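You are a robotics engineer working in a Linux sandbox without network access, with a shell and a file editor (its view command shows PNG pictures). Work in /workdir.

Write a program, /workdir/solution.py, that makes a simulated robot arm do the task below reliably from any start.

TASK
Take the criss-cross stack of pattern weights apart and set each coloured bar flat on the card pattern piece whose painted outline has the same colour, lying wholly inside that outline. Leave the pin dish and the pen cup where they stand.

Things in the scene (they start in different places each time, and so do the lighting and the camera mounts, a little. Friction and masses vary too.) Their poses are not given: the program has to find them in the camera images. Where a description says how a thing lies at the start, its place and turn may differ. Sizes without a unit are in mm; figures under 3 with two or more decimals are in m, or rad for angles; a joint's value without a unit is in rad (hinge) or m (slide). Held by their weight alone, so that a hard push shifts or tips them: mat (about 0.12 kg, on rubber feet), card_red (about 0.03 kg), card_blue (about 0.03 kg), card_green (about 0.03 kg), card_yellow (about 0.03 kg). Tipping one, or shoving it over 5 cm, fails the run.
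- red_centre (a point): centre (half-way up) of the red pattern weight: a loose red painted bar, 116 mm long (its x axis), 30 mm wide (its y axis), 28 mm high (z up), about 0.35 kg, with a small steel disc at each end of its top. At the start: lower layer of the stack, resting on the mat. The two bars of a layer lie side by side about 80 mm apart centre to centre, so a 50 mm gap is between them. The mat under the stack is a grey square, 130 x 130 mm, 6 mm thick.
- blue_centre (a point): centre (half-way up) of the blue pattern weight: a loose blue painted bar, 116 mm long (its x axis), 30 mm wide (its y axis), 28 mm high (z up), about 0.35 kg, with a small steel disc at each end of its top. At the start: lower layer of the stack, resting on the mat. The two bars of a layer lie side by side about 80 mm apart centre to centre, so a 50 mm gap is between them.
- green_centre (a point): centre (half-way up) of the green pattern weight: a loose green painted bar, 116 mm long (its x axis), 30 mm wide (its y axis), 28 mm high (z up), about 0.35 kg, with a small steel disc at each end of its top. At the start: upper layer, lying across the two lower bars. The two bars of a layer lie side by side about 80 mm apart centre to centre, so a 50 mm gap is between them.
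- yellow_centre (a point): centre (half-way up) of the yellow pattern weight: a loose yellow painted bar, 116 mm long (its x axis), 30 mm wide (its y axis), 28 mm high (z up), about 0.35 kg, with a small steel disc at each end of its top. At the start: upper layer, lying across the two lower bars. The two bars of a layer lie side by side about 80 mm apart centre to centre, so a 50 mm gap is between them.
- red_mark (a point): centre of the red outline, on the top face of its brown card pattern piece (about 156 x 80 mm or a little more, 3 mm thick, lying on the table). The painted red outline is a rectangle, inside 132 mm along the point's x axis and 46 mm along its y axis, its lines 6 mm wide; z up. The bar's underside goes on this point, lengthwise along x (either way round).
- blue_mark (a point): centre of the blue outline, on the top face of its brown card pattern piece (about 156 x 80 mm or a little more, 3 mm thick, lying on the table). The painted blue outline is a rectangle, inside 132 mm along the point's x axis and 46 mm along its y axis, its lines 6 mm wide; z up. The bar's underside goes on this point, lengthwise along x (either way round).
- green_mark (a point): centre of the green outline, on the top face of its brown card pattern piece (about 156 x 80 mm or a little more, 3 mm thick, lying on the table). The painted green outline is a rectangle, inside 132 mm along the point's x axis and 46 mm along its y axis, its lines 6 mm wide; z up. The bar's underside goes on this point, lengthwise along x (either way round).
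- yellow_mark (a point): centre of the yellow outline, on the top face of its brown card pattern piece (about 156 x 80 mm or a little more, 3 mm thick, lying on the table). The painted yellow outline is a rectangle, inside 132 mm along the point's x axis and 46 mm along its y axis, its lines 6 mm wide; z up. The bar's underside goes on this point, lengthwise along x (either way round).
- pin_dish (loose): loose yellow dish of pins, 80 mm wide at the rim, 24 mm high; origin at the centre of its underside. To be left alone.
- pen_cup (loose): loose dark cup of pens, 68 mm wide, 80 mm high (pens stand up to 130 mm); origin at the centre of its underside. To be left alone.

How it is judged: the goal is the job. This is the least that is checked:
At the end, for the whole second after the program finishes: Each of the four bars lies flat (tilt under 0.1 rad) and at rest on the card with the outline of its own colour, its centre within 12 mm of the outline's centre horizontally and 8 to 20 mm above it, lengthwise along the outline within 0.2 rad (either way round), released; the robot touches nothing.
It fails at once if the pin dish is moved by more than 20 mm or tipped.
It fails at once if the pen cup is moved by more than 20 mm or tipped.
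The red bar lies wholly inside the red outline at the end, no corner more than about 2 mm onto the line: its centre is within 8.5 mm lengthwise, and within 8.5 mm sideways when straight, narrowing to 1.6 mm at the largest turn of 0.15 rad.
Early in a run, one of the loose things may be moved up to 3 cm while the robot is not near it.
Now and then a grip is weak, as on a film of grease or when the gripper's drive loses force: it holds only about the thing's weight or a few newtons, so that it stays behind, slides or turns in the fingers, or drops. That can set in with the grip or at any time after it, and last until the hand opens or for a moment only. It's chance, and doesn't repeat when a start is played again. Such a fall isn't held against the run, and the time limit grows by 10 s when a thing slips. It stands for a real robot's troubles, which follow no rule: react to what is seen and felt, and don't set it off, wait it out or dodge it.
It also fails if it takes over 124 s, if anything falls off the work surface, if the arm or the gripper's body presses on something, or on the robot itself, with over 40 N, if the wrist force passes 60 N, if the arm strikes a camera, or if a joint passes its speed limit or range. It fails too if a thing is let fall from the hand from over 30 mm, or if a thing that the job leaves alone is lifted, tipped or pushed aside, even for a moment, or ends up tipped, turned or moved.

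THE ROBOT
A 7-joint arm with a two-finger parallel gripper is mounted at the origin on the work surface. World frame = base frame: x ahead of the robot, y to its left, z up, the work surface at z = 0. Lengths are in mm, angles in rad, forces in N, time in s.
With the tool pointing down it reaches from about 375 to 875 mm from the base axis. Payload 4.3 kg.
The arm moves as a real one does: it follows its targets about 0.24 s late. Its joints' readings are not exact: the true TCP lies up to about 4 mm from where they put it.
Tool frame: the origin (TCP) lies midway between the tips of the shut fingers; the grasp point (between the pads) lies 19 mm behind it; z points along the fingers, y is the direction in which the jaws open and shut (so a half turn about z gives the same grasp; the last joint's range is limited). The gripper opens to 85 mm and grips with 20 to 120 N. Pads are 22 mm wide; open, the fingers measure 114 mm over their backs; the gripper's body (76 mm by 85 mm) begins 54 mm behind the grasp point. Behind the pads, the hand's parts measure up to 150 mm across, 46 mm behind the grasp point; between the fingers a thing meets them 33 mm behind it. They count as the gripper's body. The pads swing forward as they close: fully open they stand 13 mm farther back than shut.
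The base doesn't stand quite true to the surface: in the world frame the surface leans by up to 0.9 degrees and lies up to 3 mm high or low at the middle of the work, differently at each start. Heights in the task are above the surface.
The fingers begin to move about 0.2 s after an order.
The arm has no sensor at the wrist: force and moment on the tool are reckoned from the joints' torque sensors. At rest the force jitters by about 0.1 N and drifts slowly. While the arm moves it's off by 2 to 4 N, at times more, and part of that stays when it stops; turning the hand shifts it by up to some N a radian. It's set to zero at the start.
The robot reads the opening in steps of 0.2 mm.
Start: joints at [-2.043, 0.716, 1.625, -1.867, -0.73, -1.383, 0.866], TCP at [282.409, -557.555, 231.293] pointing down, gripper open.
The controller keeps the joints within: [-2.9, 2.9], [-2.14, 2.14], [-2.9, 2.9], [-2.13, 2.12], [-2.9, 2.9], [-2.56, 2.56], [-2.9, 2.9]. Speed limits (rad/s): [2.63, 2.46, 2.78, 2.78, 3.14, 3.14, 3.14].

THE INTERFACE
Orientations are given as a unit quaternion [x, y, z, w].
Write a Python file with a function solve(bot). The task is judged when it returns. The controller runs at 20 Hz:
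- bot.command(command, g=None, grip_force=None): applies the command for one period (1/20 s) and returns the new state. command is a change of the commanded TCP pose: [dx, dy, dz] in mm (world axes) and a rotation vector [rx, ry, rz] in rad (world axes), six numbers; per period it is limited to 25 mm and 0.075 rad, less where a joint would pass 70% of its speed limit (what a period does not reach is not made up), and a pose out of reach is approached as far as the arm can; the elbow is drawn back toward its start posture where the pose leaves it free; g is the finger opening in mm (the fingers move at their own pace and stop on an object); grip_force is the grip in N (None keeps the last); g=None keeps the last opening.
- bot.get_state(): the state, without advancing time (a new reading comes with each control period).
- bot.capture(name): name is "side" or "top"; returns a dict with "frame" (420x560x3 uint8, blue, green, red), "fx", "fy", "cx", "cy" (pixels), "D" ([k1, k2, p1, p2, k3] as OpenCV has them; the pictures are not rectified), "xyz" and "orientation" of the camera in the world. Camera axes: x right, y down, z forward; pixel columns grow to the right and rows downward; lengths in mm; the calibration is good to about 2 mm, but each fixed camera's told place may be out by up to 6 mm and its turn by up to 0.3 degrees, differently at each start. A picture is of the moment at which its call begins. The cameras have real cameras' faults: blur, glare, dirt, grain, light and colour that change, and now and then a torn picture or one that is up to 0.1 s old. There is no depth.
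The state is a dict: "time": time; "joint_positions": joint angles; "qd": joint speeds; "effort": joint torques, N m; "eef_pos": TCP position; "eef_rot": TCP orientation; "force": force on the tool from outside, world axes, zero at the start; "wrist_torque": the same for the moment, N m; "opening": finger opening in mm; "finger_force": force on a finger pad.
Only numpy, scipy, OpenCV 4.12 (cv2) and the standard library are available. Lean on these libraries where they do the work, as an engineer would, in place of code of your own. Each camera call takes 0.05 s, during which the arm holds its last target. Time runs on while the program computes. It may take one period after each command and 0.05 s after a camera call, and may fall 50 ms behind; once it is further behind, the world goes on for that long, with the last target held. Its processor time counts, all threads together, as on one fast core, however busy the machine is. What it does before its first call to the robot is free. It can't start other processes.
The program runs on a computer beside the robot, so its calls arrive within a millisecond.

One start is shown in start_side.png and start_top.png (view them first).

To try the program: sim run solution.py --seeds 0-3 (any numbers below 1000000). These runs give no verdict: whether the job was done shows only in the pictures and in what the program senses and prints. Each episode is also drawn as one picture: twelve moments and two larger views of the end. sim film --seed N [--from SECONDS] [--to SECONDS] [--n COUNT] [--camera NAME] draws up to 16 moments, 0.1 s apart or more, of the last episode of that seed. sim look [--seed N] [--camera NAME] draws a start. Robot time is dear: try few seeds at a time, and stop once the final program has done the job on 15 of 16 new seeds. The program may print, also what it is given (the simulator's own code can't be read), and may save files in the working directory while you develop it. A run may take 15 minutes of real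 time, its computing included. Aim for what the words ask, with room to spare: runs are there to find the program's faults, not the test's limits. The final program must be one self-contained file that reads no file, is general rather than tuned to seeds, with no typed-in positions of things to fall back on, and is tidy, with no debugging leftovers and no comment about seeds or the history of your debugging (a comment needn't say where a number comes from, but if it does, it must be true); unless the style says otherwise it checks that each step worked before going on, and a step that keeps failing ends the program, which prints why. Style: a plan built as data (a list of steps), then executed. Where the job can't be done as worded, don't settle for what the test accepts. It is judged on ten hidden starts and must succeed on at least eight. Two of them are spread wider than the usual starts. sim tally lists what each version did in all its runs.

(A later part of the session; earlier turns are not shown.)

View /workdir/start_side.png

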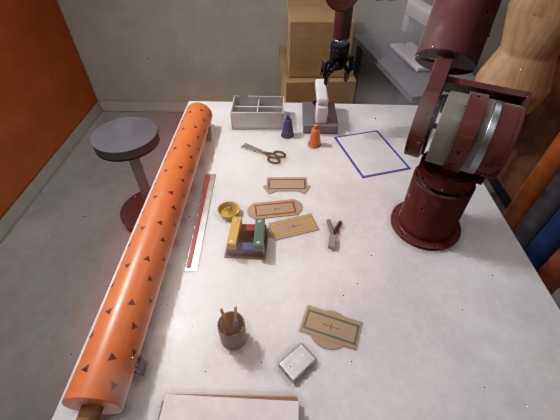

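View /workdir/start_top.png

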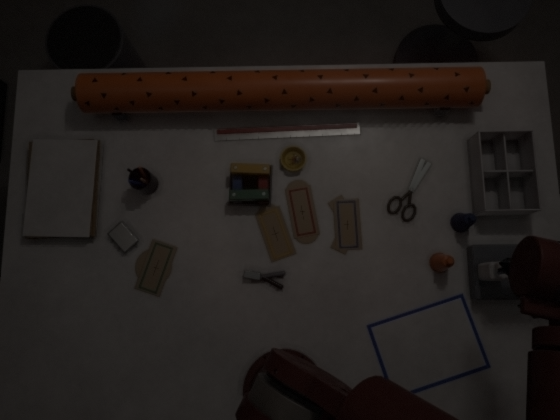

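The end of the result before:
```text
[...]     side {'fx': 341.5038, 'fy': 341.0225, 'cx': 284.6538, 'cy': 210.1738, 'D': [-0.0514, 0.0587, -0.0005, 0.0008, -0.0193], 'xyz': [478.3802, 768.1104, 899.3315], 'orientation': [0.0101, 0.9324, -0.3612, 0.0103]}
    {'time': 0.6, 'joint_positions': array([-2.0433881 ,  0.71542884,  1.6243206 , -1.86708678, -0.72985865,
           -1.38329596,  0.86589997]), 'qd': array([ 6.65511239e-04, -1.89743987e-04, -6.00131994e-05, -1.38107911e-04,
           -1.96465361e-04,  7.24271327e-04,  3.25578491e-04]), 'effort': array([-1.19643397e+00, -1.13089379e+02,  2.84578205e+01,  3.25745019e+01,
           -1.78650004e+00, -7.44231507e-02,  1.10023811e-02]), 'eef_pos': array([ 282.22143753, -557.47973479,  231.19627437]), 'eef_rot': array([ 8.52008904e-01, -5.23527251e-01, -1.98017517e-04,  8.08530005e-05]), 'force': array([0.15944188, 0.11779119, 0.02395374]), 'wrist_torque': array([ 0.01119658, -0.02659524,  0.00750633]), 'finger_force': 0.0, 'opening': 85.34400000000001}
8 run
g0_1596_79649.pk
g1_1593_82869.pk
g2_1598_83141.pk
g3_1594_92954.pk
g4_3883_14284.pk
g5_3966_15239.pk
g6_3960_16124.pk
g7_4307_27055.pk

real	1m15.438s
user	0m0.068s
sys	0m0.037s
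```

```bash
cd /workdir; cat > dev/ortho.py <<'E'
import pickle,glob,cv2,numpy as np
from scipy.spatial.transform import Rotation as R
def proj(c,P):
    Q=(P-np.array(c['xyz']))@R.from_quat(c['orientation']).as_matrix()
    x,y=Q[...,0]/Q[...,2],Q[...,1]/Q[...,2];k1,k2,p1,p2,k3=c['D'];r=x*x+y*y;f=1+r*(k1+r*(k2+r*k3))
    return c['fx']*(x*f+2*p1*x*y+p2*(r+2*x*x))+c['cx'],c['fy']*(y*f+p1*(r+2*y*y)+2*p2*x*y)+c['cy']
rows=[]
for f in sorted(glob.glob('data/g*')):
    d=pickle.load(open(f,'rb'));row=[]
    X,Y=np.meshgrid(np.arange(900,250,-1.5),np.arange(620,-620,-1.5),indexing='ij')
    for n in d:
        im=np.mean([c['frame'] for c in d[n]],0).astype('float32')
        u,v=proj(d[n][0],np.stack([X,Y,0*X+3],-1))
        o=cv2.remap(im,u.astype('f'),v.astype('f'),cv2.INTER_CUBIC)
        print(f,n,np.median(o,(0,1)).round(),[round(c['frame'].mean(),1) for c in d[n]],np.std(d[n][0]['frame'].astype(float)-d[n][1]['frame']).round(1))
        row.append((o/np.median(o,(0,1))*200).clip(0,255))
    rows.append(np.hstack(row))
cv2.imwrite('/tmp/a.png',np.vstack(rows[:4]));cv2.imwrite('/tmp/b.png',np.vstack(rows[4:8]))
E
python3 dev/ortho.py
```

View /tmp/a.png

View /tmp/b.png

```text
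data/g0_1596_79649.pk top [169. 176. 181.] [np.float64(142.8), np.float64(142.9), np.float64(142.7), np.float64(142.6), np.float64(142.7), np.float64(142.7)] 1.1
data/g0_1596_79649.pk side [153. 177. 199.] [np.float64(118.8), np.float64(118.8), np.float64(118.8), np.float64(118.8), np.float64(118.8), np.float64(118.8)] 1.3
data/g1_1593_82869.pk top [103. 108. 111.] [np.float64(86.5), np.float64(88.7), np.float64(86.8), np.float64(87.1), np.float64(87.0), np.float64(86.4)] 3.1
data/g1_1593_82869.pk side [190. 185. 192.] [np.float64(135.9), np.float64(135.9), np.float64(135.9), np.float64(135.9), np.float64(135.9), np.float64(135.9)] 0.6
data/g2_1598_83141.pk top [95. 94. 96.] [np.float64(74.0), np.float64(76.1), np.float64(74.7), np.float64(75.4), np.float64(76.1), np.float64(76.6)] 1.1
data/g2_1598_83141.pk side [224. 227. 237.] [np.float64(164.3), np.float64(164.3), np.float64(164.2), np.float64(164.2), np.float64(164.3), np.float64(164.3)] 2.6
data/g3_1594_92954.pk top [168. 176. 181.] [np.float64(144.8), np.float64(144.8), np.float64(144.8), np.float64(144.8), np.float64(144.8), np.float64(144.8)] 0.6
data/g3_1594_92954.pk side [179. 188. 202.] [np.float64(138.3), np.float64(138.3), np.float64(138.3), np.float64(138.3), np.float64(138.3), np.float64(138.3)] 0.5
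data/g4_3883_14284.pk top [120. 128. 147.] [np.float64(116.0), np.float64(116.2), np.float64(119.5), np.float64(117.3), np.float64(116.9), np.float64(116.1)] 4.6
data/g4_3883_14284.pk side [102. 122. 163.] [np.float64(113.2), np.float64(113.4), np.float64(113.1), np.float64(112.9), np.float64(113.1), np.float64(113.3)] 5.8
data/g5_3966_15239.pk top [103. 106. 122.] [np.float64(95.2), np.float64(93.7), np.float64(91.9), np.float64(91.9), np.float64(92.1), np.float64(92.5)] 4.1
data/g5_3966_15239.pk side [144. 149. 178.] [np.float64(127.7), np.float64(127.2), np.float64(127.3), np.float64(127.0), np.float64(126.8), np.float64(127.5)] 7.0
data/g6_3960_16124.pk top [163. 156. 151.] [np.float64(126.8), np.float64(127.3), np.float64(126.8), np.float64(122.0), np.float64(131.0), np.float64(130.9)] 0.6
data/g6_3960_16124.pk side [251. 253. 255.] [np.float64(179.3), np.float64(179.2), np.float64(179.2), np.float64(179.2), np.float64(179.3), np.float64(179.2)] 2.0
data/g7_4307_27055.pk top [166. 176. 179.] [np.float64(140.9), np.float64(133.5), np.float64(135.9), np.float64(135.7), np.float64(135.7), np.float64(135.0)] 2.5
data/g7_4307_27055.pk side [229. 240. 240.] [np.float64(158.0), np.float64(158.0), np.float64(157.9), np.float64(157.8), np.float64(157.9), np.float64(158.0)] 2.7
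[ WARN:0@4.936] global loadsave.cpp:1063 imwrite_ Unsupported depth image for selected encoder is fallbacked to CV_8U.
```

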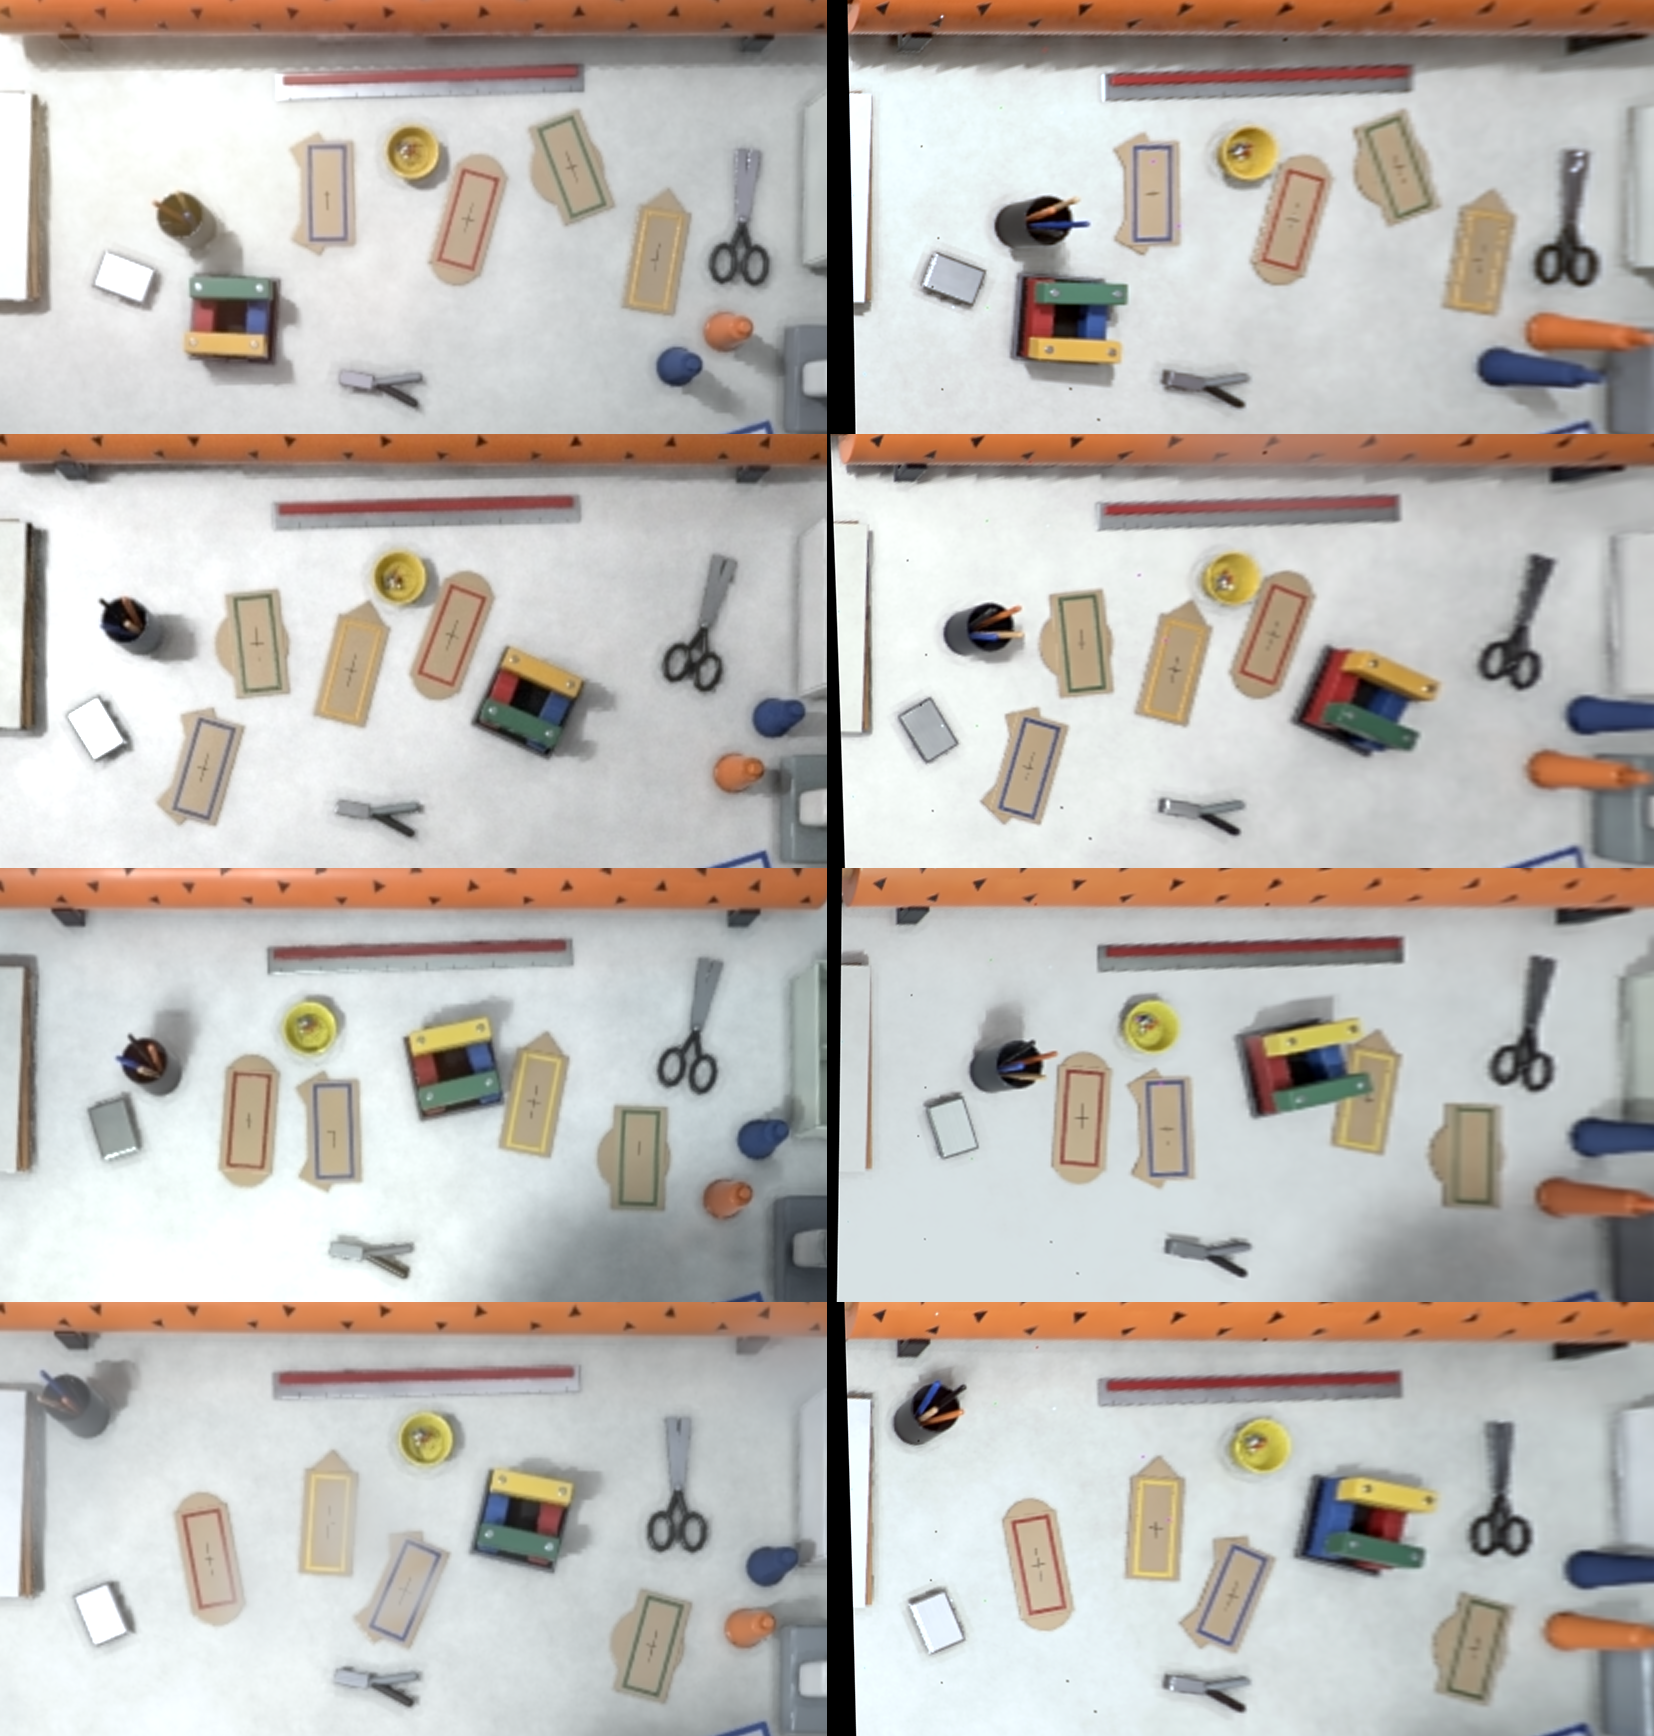

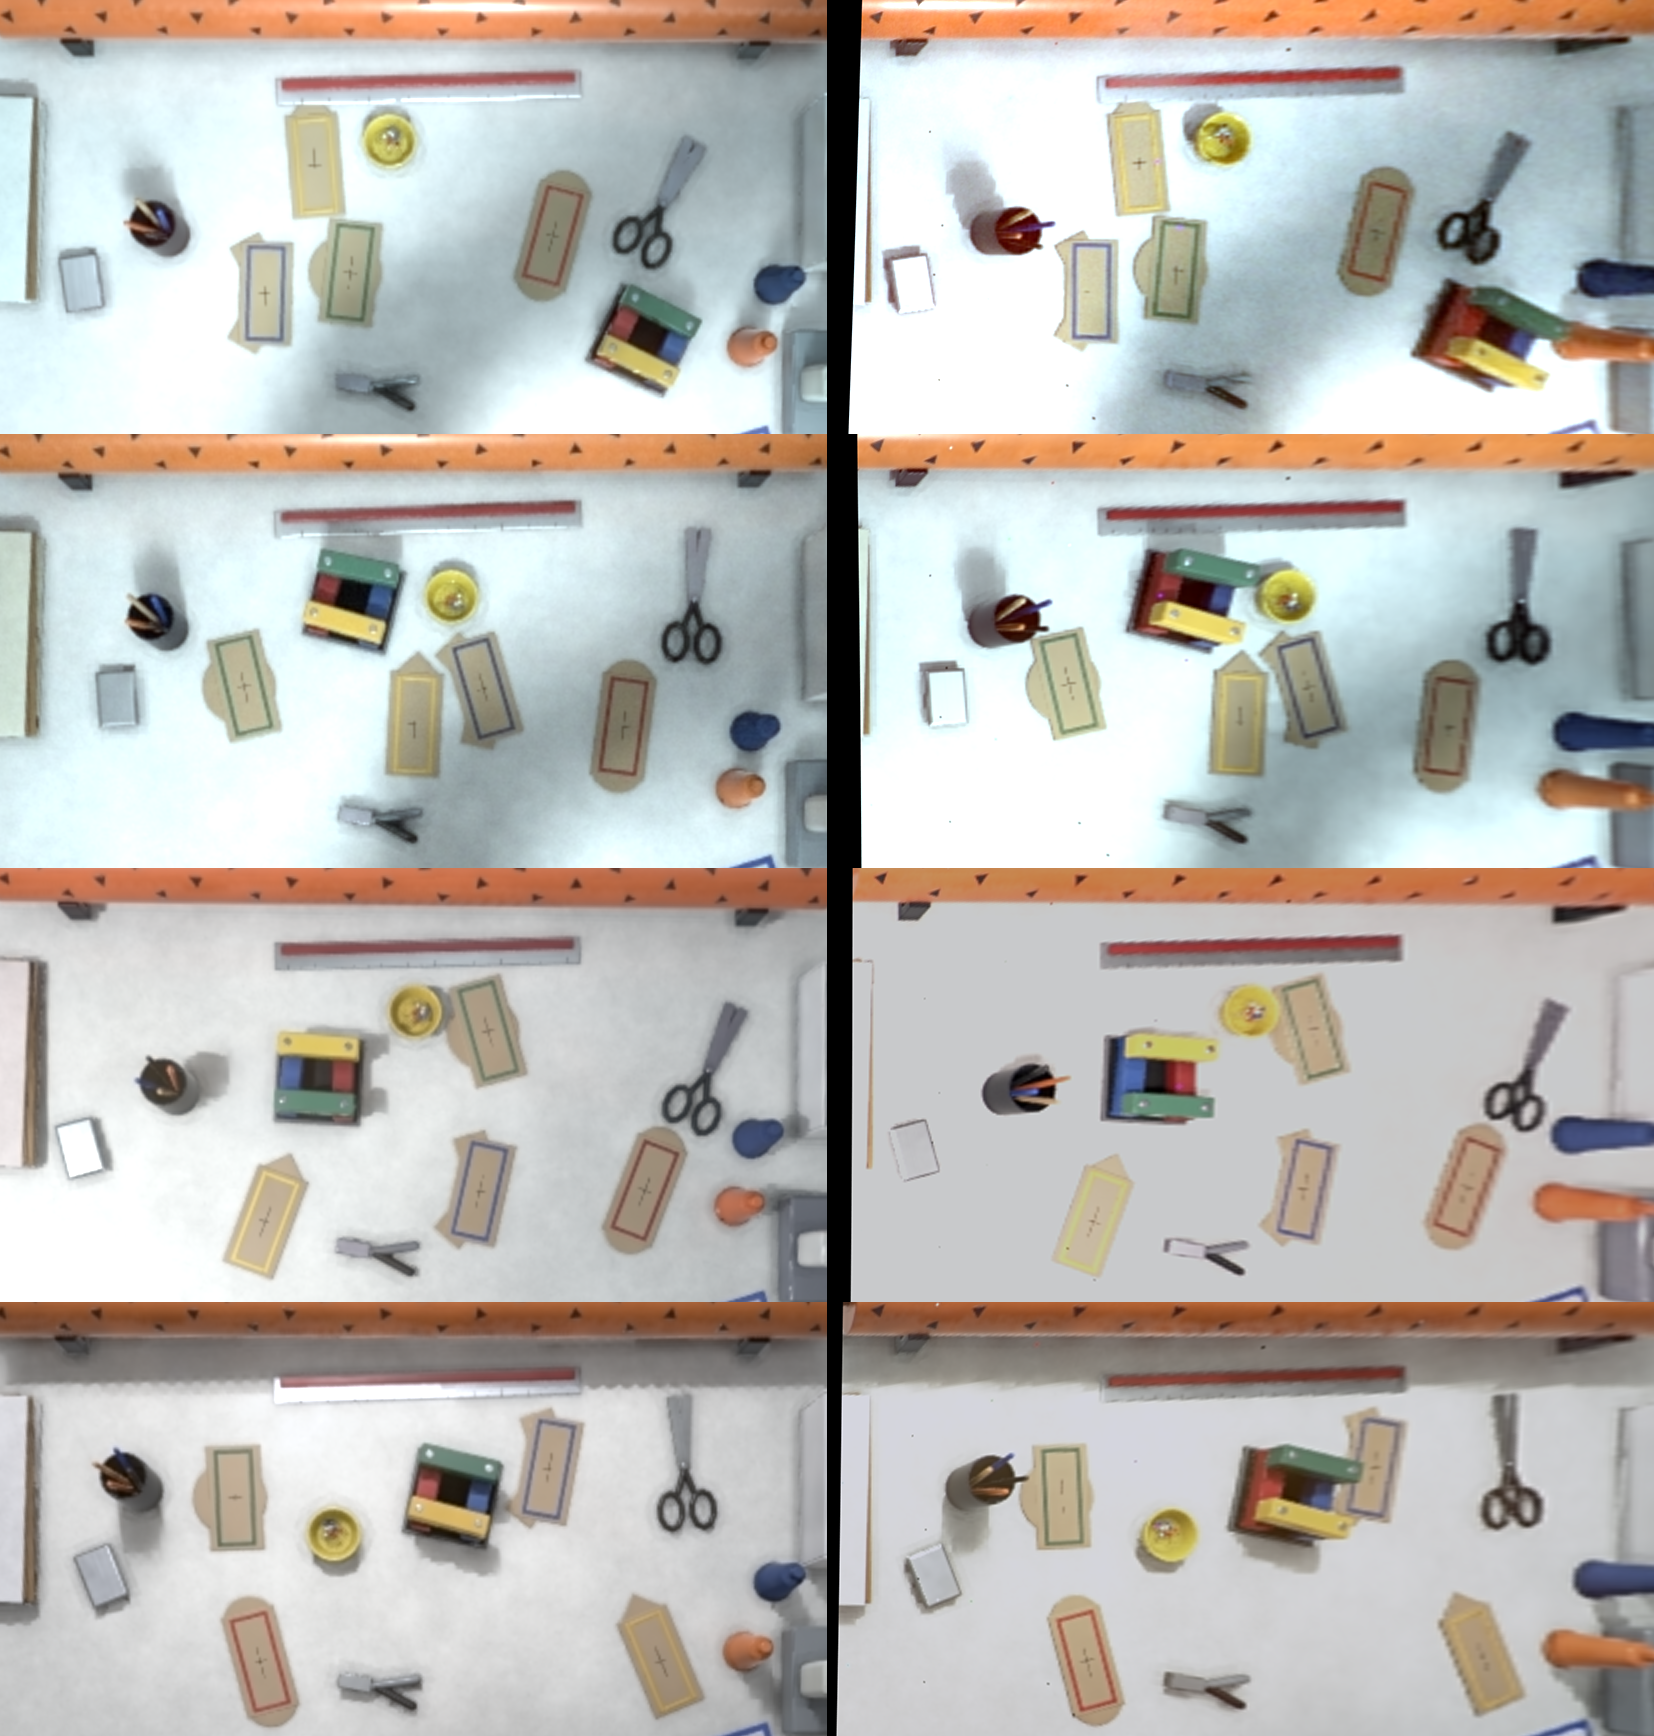

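```bash
cd /workdir; cat > dev/vision.py <<'E'
import cv2
import numpy as np
from scipy.optimize import least_squares
from scipy.spatial.transform import Rotation
from scipy.special import ndtr

cv2.setNumThreads(1)

# Sizes in mm.
BAR_L, BAR_W, BAR_H = 116.0, 30.0, 28.0
DISC_X, DISC_R = 44.0, 6.0
LINE_L, LINE_W, LINE_T = 138.0, 52.0, 6.0      # along the middle of the painted line
CARD_H, MAT_H = 3.0, 6.0

# Bird's-eye grid over the reachable part of the table: rows along x, columns along y.
CELL = 3.0
GRID = np.stack(np.meshgrid(np.arange(240, 880, CELL), np.arange(-620, 620, CELL), indexing="ij"), -1)

# For each paint, the channels (blue, green, red) that are bright in it and those that are dark.
PAINT = {"red": ([2], [0, 1]), "green": ([1], [0, 2]), "blue": ([0], [1, 2]), "yellow": ([1, 2], [0])}


def axes(yaw):
    """Rows: the lengthwise and the sideways unit vector of a thing turned by yaw."""
    c, s = np.cos(yaw), np.sin(yaw)
    return np.array([[c, s], [-s, c]])


def half_turn(angle):
    """The angle brought within a quarter turn of zero by half turns."""
    return (angle + np.pi / 2) % np.pi - np.pi / 2


def local(points, pose):
    """Table points in the frame of pose = (x, y, yaw)."""
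    return (points - pose[:2]) @ axes(pose[2]).T


def box(p, length, width, blur):
    """A blurred rectangle's coverage of the points p, given in its own frame."""
    return ndtr((length / 2 - abs(p[..., 0])) / blur) * ndtr((width / 2 - abs(p[..., 1])) / blur)


def ring(p, blur):
    return box(p, LINE_L + LINE_T, LINE_W + LINE_T, blur) - box(p, LINE_L - LINE_T, LINE_W - LINE_T, blur)


def disc_kernel(diameter):
    return cv2.getStructuringElement(cv2.MORPH_ELLIPSE, (int(diameter / CELL) | 1,) * 2)


def paint_strength(image, colour):
    """How much of the colour each pixel has, whatever its brightness."""
    bright, dark = PAINT[colour]
    return np.log((image[..., bright].min(-1) + 0.06) / (image[..., dark].max(-1) + 0.06))


class View:
    """One camera's picture, scaled so that the table is white, with its geometry."""

    def __init__(self, shots):
        shot = shots[0]
        self.origin = np.array(shot["xyz"], float)
        self.rot = Rotation.from_quat(shot["orientation"]).as_matrix()
        self.K = np.array([[shot["fx"], 0, shot["cx"]], [0, shot["fy"], shot["cy"]], [0, 0, 1]])
        self.D = np.array(shot["D"], float)
        self.image = np.median([s["frame"] for s in shots], 0).astype(np.float32)
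        self.image /= np.median(self.plan(0.0), (0, 1))

    def pixels(self, xy, z):
        p = (np.concatenate([xy, np.full(xy.shape[:-1] + (1,), z)], -1) - self.origin) @ self.rot
        x, y = p[..., 0] / p[..., 2], p[..., 1] / p[..., 2]
        k1, k2, p1, p2, k3 = self.D
        r = x * x + y * y
        f = 1 + r * (k1 + r * (k2 + r * k3))
        u = x * f + 2 * p1 * x * y + p2 * (r + 2 * x * x)
        v = y * f + 2 * p2 * x * y + p1 * (r + 2 * y * y)
        return np.stack([u, v], -1) * np.diag(self.K)[:2] + self.K[:2, 2]

    def plan(self, z):
        """The picture resampled on GRID for things at height z."""
        uv = self.pixels(GRID, z).astype(np.float32)
        return cv2.remap(self.image, uv, None, cv2.INTER_LINEAR, borderMode=cv2.BORDER_REPLICATE)

    def patch(self, pose, z, length, width):
        """The colours of the pixels that show a rectangle at height z, and the slopes of their rays."""
        corners = np.array([[1, 1], [1, -1], [-1, -1], [-1, 1]]) * [length / 2, width / 2]
        mask = np.zeros(self.image.shape[:2], np.uint8)
        cv2.fillConvexPoly(mask, self.pixels(corners @ axes(pose[2]) + pose[:2], z).round().astype(np.int32), 1)
        v, u = np.nonzero(mask)
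        flat = cv2.undistortPoints(np.stack([u, v], -1)[:, None].astype(float), self.K, self.D)[:, 0]
        rays = np.column_stack([flat, np.ones(len(flat))]) @ self.rot.T
        return self.image[v, u].astype(float), rays[:, :2] / rays[:, 2:]

    def hits(self, slopes, z):
        """Where rays meet the height z."""
        return self.origin[:2] + slopes * (z - self.origin[2])


def best_match(feature, template, steps):
    """The pose at which the template correlates best with the feature map, and its score."""
    span = np.arange(-28, 29) * CELL
    points = np.stack(np.meshgrid(span, span, indexing="ij"), -1)
    best = (-np.inf, None)
    for yaw in np.arange(steps) * np.pi / steps:
        kernel = template(points @ axes(yaw).T).astype(np.float32)
        score = cv2.filter2D(feature.astype(np.float32), -1, kernel, borderType=cv2.BORDER_REPLICATE)
        cell = np.unravel_index(score.argmax(), score.shape)
        if score[cell] > best[0]:
            best = (score[cell], np.array([*GRID[cell], half_turn(yaw)]))
    return best


def outline_template(p):
    line = ring(p, 2.0)
    flanks = box(p, LINE_L + 28, LINE_W + 28, 2.0) - box(p, LINE_L - 28, LINE_W - 28, 2.0) - line
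    return line / line.sum() - flanks / flanks.sum()


def bar_template(p):
    body = box(p, BAR_L, BAR_W, 2.0)
    sides = box(p, BAR_L, BAR_W + 28, 2.0) - body
    ends = box(p, BAR_L + 36, BAR_W, 2.0) - body
    return body / body.sum() - 0.7 * sides / sides.sum() - 0.4 * ends / ends.sum()


def fit_layers(layers, colours, guess):
    """The pose at which the layers, each in its best colour, explain the pixels best, and those colours."""
    def solve_colours(pose):
        basis = layers(pose)
        return basis, np.linalg.solve(basis.T @ basis + 1e-3 * np.eye(basis.shape[1]), basis.T @ colours)

    def residual(step):
        basis, fitted = solve_colours(guess + step * scale)
        return (basis @ fitted - colours).ravel()

    scale = np.array([1, 1, 1 / 50])
    step = least_squares(residual, np.zeros(3), loss="soft_l1", f_scale=0.08, ftol=1e-4, max_nfev=20).x
    return guess + step * scale, solve_colours(guess + step * scale)[1]


def sectors(p, length, width, count):
    """Smooth weights that split the surroundings of a rectangle, so each part can have its own colour."""
    angle = np.arctan2(p[:, 1] / width, p[:, 0] / length)[:, None] / (2 * np.pi) * count
    return np.maximum(0, 1 - abs((angle - np.arange(count) + count / 2) % count - count / 2))


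def bar_cover(view, slopes, pose, top, blur):
    """How far each ray meets the bar at all."""
    return np.max([box(local(view.hits(slopes, top - d), pose), BAR_L, BAR_W, blur)
                   for d in np.linspace(0, BAR_H, 4)], 0)


def search_outline(view, colour):
    strength = paint_strength(view.plan(CARD_H), colour)
    lines = cv2.morphologyEx(strength, cv2.MORPH_TOPHAT, disc_kernel(16))
    return best_match(np.minimum(lines, 0.3), outline_template, 36)


def fit_outline(view, colour, guess, bars):
    """The outline's pose and its contrast; bars lists the (pose, top) of bars that may hide a part of it."""
    colours, slopes = view.patch(guess, CARD_H, LINE_L + 16, LINE_W + 22)
    free = np.ones(len(slopes), bool)
    for pose, top in bars:
        free &= bar_cover(view, slopes, pose, top, 2.5) < 0.1
    points = view.hits(slopes[free], CARD_H)
    ground = sectors(local(points, guess), LINE_L, LINE_W, 8)
    strength = paint_strength(colours[free], colour)[:, None]
    pose, fitted = fit_layers(lambda q: np.column_stack([ring(local(points, q), 2.2), ground]), strength, guess)
    return pose, fitted[0, 0]


def search_bar(view, colour, top):
    plan = view.plan(top)
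    strength = paint_strength(plan, colour)
    rivals = np.max([paint_strength(plan, c) for c in PAINT if c != colour], 0)
    return best_match(np.clip(strength - np.maximum(rivals, 0), 0, 0.5), bar_template, 24)


def fit_bar(view, colour, guess, top):
    """The bar's pose, and how clearly the two steel discs of its top face show."""
    colours, slopes = view.patch(guess, top - 6, BAR_L + 26, BAR_W + 24)
    points = view.hits(slopes, top)
    ground = sectors(local(points, guess), BAR_L, BAR_W, 12)

    def layers(pose):
        p = local(points, pose)
        face = box(p, BAR_L, BAR_W, 2.0)
        whole = bar_cover(view, slopes, pose, top, 2.0)
        end = ndtr((abs(p[:, 0]) - BAR_L / 2 - np.maximum(abs(p[:, 1]) - BAR_W / 2, 0) + 2) / 2)
        discs = [ndtr((DISC_R - np.hypot(p[:, 0] - x, p[:, 1])) / 2.0) for x in (-DISC_X, DISC_X)]
        return np.column_stack([face - sum(discs), *discs, (whole - face) * end, (whole - face) * (1 - end),
                                ground * (1 - whole)[:, None]])

    pose, fitted = fit_layers(layers, colours, guess)
    strength = paint_strength(np.maximum(fitted[:3], 0), colour)
    return pose, 1 - strength[1:].mean() / max(strength[0], 0.05)
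E
cat > dev/tv.py <<'E'
import sys,pickle,glob,time
sys.path.insert(0,'dev')
from vision import *
import vision
np.set_printoptions(precision=2,suppress=True)
def draw(v,im,pose,z,L,W,col,k):
    c=np.array([[1,1],[1,-1],[-1,-1],[-1,1]])*[L/2,W/2]@axes(pose[2])+pose[:2]
    cv2.polylines(im,[(((v.pixels(c,z)+.5)*k-.5)*16).astype(np.int32)],True,col,1,cv2.LINE_AA,4)
outs=[]
for f in sorted(glob.glob('data/g*')):
    d=pickle.load(open(f,'rb'));t=time.process_time()
    v=View(d['top'][:3]);k=4
    im=cv2.resize((v.image*200).clip(0,255).astype('uint8'),None,fx=k,fy=k,interpolation=cv2.INTER_CUBIC)
    print(f)
    for c in PAINT:
        s,g=search_outline(v,c);p,con=fit_outline(v,c,g,[]);print('  ',c,round(s,3),g,p,round(con,2));draw(v,im,p,3,LINE_L,LINE_W,(0,0,0),k)
    for c in ['green','yellow']:
        s,g=search_bar(v,c,62);p,con=fit_bar(v,c,g,62);print('  bar',c,round(s,3),g,p,round(con,2));draw(v,im,p,62,BAR_L,BAR_W,(255,0,255),k)
        draw(v,im,p,62,2*DISC_X,0,(255,0,255),k)
    print(time.process_time()-t)
    outs.append(im[130*k:290*k,150*k:430*k])
cv2.imwrite('/tmp/a.png',np.vstack([np.hstack(outs[i:i+2]) for i in (0,2,4)]))
E
OMP_NUM_THREADS=1 python3 dev/tv.py
```

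View /tmp/a.png

```text
data/g0_1596_79649.pk
   red 0.077 [573.   -83.    -0.26] [571.38 -81.61  -0.27] 0.26
   green 0.023 [ 651.   -236.      0.35] [ 650.28 -236.85    0.36] 0.11
   blue 0.038 [612. 130.   0.] [611.08 129.78   0.02] 0.21
   yellow 0.035 [633.   -14.     0.44] [633.49 -18.04   0.49] 0.14
  bar green 0.062 [462.   265.    -1.57] [462.01 264.67  -1.58] 1.12
  bar yellow 0.153 [381.   271.    -1.57] [380.09 272.57  -1.6 ] 0.62
3.446796153
data/g1_1593_82869.pk
   red 0.096 [597.   -56.    -0.35] [598.45 -57.23  -0.35] 0.31
   green 0.016 [ 483.   -209.      1.31] [ 481.82 -223.74    1.44] 0.18
   blue 0.037 [ 276.   -452.     -1.31] [ 274.34 -449.86   -1.27] 0.17
   yellow 0.041 [651.   -5.    0.7] [650.11  -5.64   0.71] 0.18
  bar green 0.094 [ 459.   -155.      1.18] [ 462.76 -147.74    1.18] 0.52
  bar yellow 0.218 [ 528.   -185.      1.18] [ 534.3  -180.16    1.17] 0.39
3.2963610569999995
data/g2_1598_83141.pk
   red 0.081 [522.   247.    -0.09] [521.78 247.36  -0.07] 0.24
   green 0.027 [ 465. -338.    0.] [ 465.58 -338.21   -0.03] 0.12
   blue 0.055 [504. 121.   0.] [505.36 120.27   0.03] 0.28
   yellow 0.04 [ 552.   -182.     -0.17] [ 550.67 -180.89   -0.19] 0.22
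  bar green 0.104 [558.   -65.    -1.31] [556.01 -61.17  -1.34] 0.5
  bar yellow 0.307 [633.   -53.    -1.31] [633.46 -50.45  -1.35] 0.33
2.962112363000001
data/g3_1594_92954.pk
   red 0.057 [516.   307.     0.17] [515.61 306.8    0.18] 0.18
   green 0.023 [ 384.   -359.     -0.26] [ 384.38 -358.34   -0.26] 0.1
   blue 0.043 [468.    13.    -0.44] [468.03  13.04  -0.4 ] 0.18
   yellow 0.025 [651.   -23.     0.17] [650.16 -24.21   0.15] 0.11
  bar green 0.058 [ 531.   -155.      1.31] [ 532.36 -152.52    1.36] 1.14
  bar yellow 0.254 [ 609.   -170.      1.44] [ 609.69 -168.59    1.39] 0.46
3.3177767189999994
data/g4_3883_14284.pk
   red 0.09 [ 546.   -209.     -0.26] [ 547.12 -208.68   -0.27] 0.28
   green 0.019 [492.    94.    -0.09] [491.1   94.82  -0.11] 0.1
   blue 0.044 [459. 223.   0.] [460.02 222.46  -0.02] 0.23
   yellow 0.042 [654.   148.     0.09] [654.37 148.33   0.08] 0.19
  bar green 0.076 [ 429.   -353.      1.05] [ 428.14 -357.7     1.08] 1.1
  bar yellow 0.261 [ 357.   -326.      1.05] [ 355.2  -325.47    1.11] 0.54
2.7107192080000004
data/g5_3966_15239.pk
   red 0.084 [ 462.   -314.     -0.17] [ 462.1  -314.52   -0.13] 0.27
   green 0.019 [525.   256.     0.26] [522.33 254.49   0.23] 0.11
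   blue 0.033 [ 519.   -104.      0.26] [ 518.1  -104.85    0.28] 0.2
   yellow 0.04 [468.    -2.    -0.09] [466.79  -1.46  -0.05] 0.2
  bar green 0.075 [684.    79.     1.44] [686.66  78.37   1.38] 0.92
  bar yellow 0.256 [609.    97.     1.31] [607.03  96.52   1.3 ] 0.5
2.9707305999999996
data/g6_3960_16124.pk
   red 0.071 [ 417.   -347.     -0.35] [ 417.1  -346.66   -0.37] 0.23
   green 0.029 [ 657.   -110.      0.26] [ 656.18 -111.34    0.27] 0.12
   blue 0.073 [414.   -98.    -0.17] [415.66 -98.58  -0.22] 0.32
   yellow 0.039 [369.   223.    -0.35] [370.82 222.16  -0.36] 0.18
  bar green 0.08 [537.   139.    -1.57] [534.66 142.14  -1.58] 0.65
  bar yellow 0.283 [618.   136.     1.44] [619.97 135.66   1.5 ] 0.37
2.9098643410000022
data/g7_4307_27055.pk
   red 0.091 [360.   229.     0.26] [361.07 230.37   0.26] 0.3
   green 0.013 [606.   268.     0.09] [607.41 268.16   0.05] 0.08
   blue 0.051 [ 651.   -203.     -0.17] [ 650.01 -202.6    -0.17] 0.25
   yellow 0.04 [510.   124.    -0.09] [509.43 123.31  -0.1 ] 0.13
  bar green 0.058 [642.   -68.     1.31] [644.22 -67.24   1.34] 0.98
  bar yellow 0.166 [561.   -53.     1.31] [566.69 -54.12   1.31] 0.51
2.7702749150000017
```

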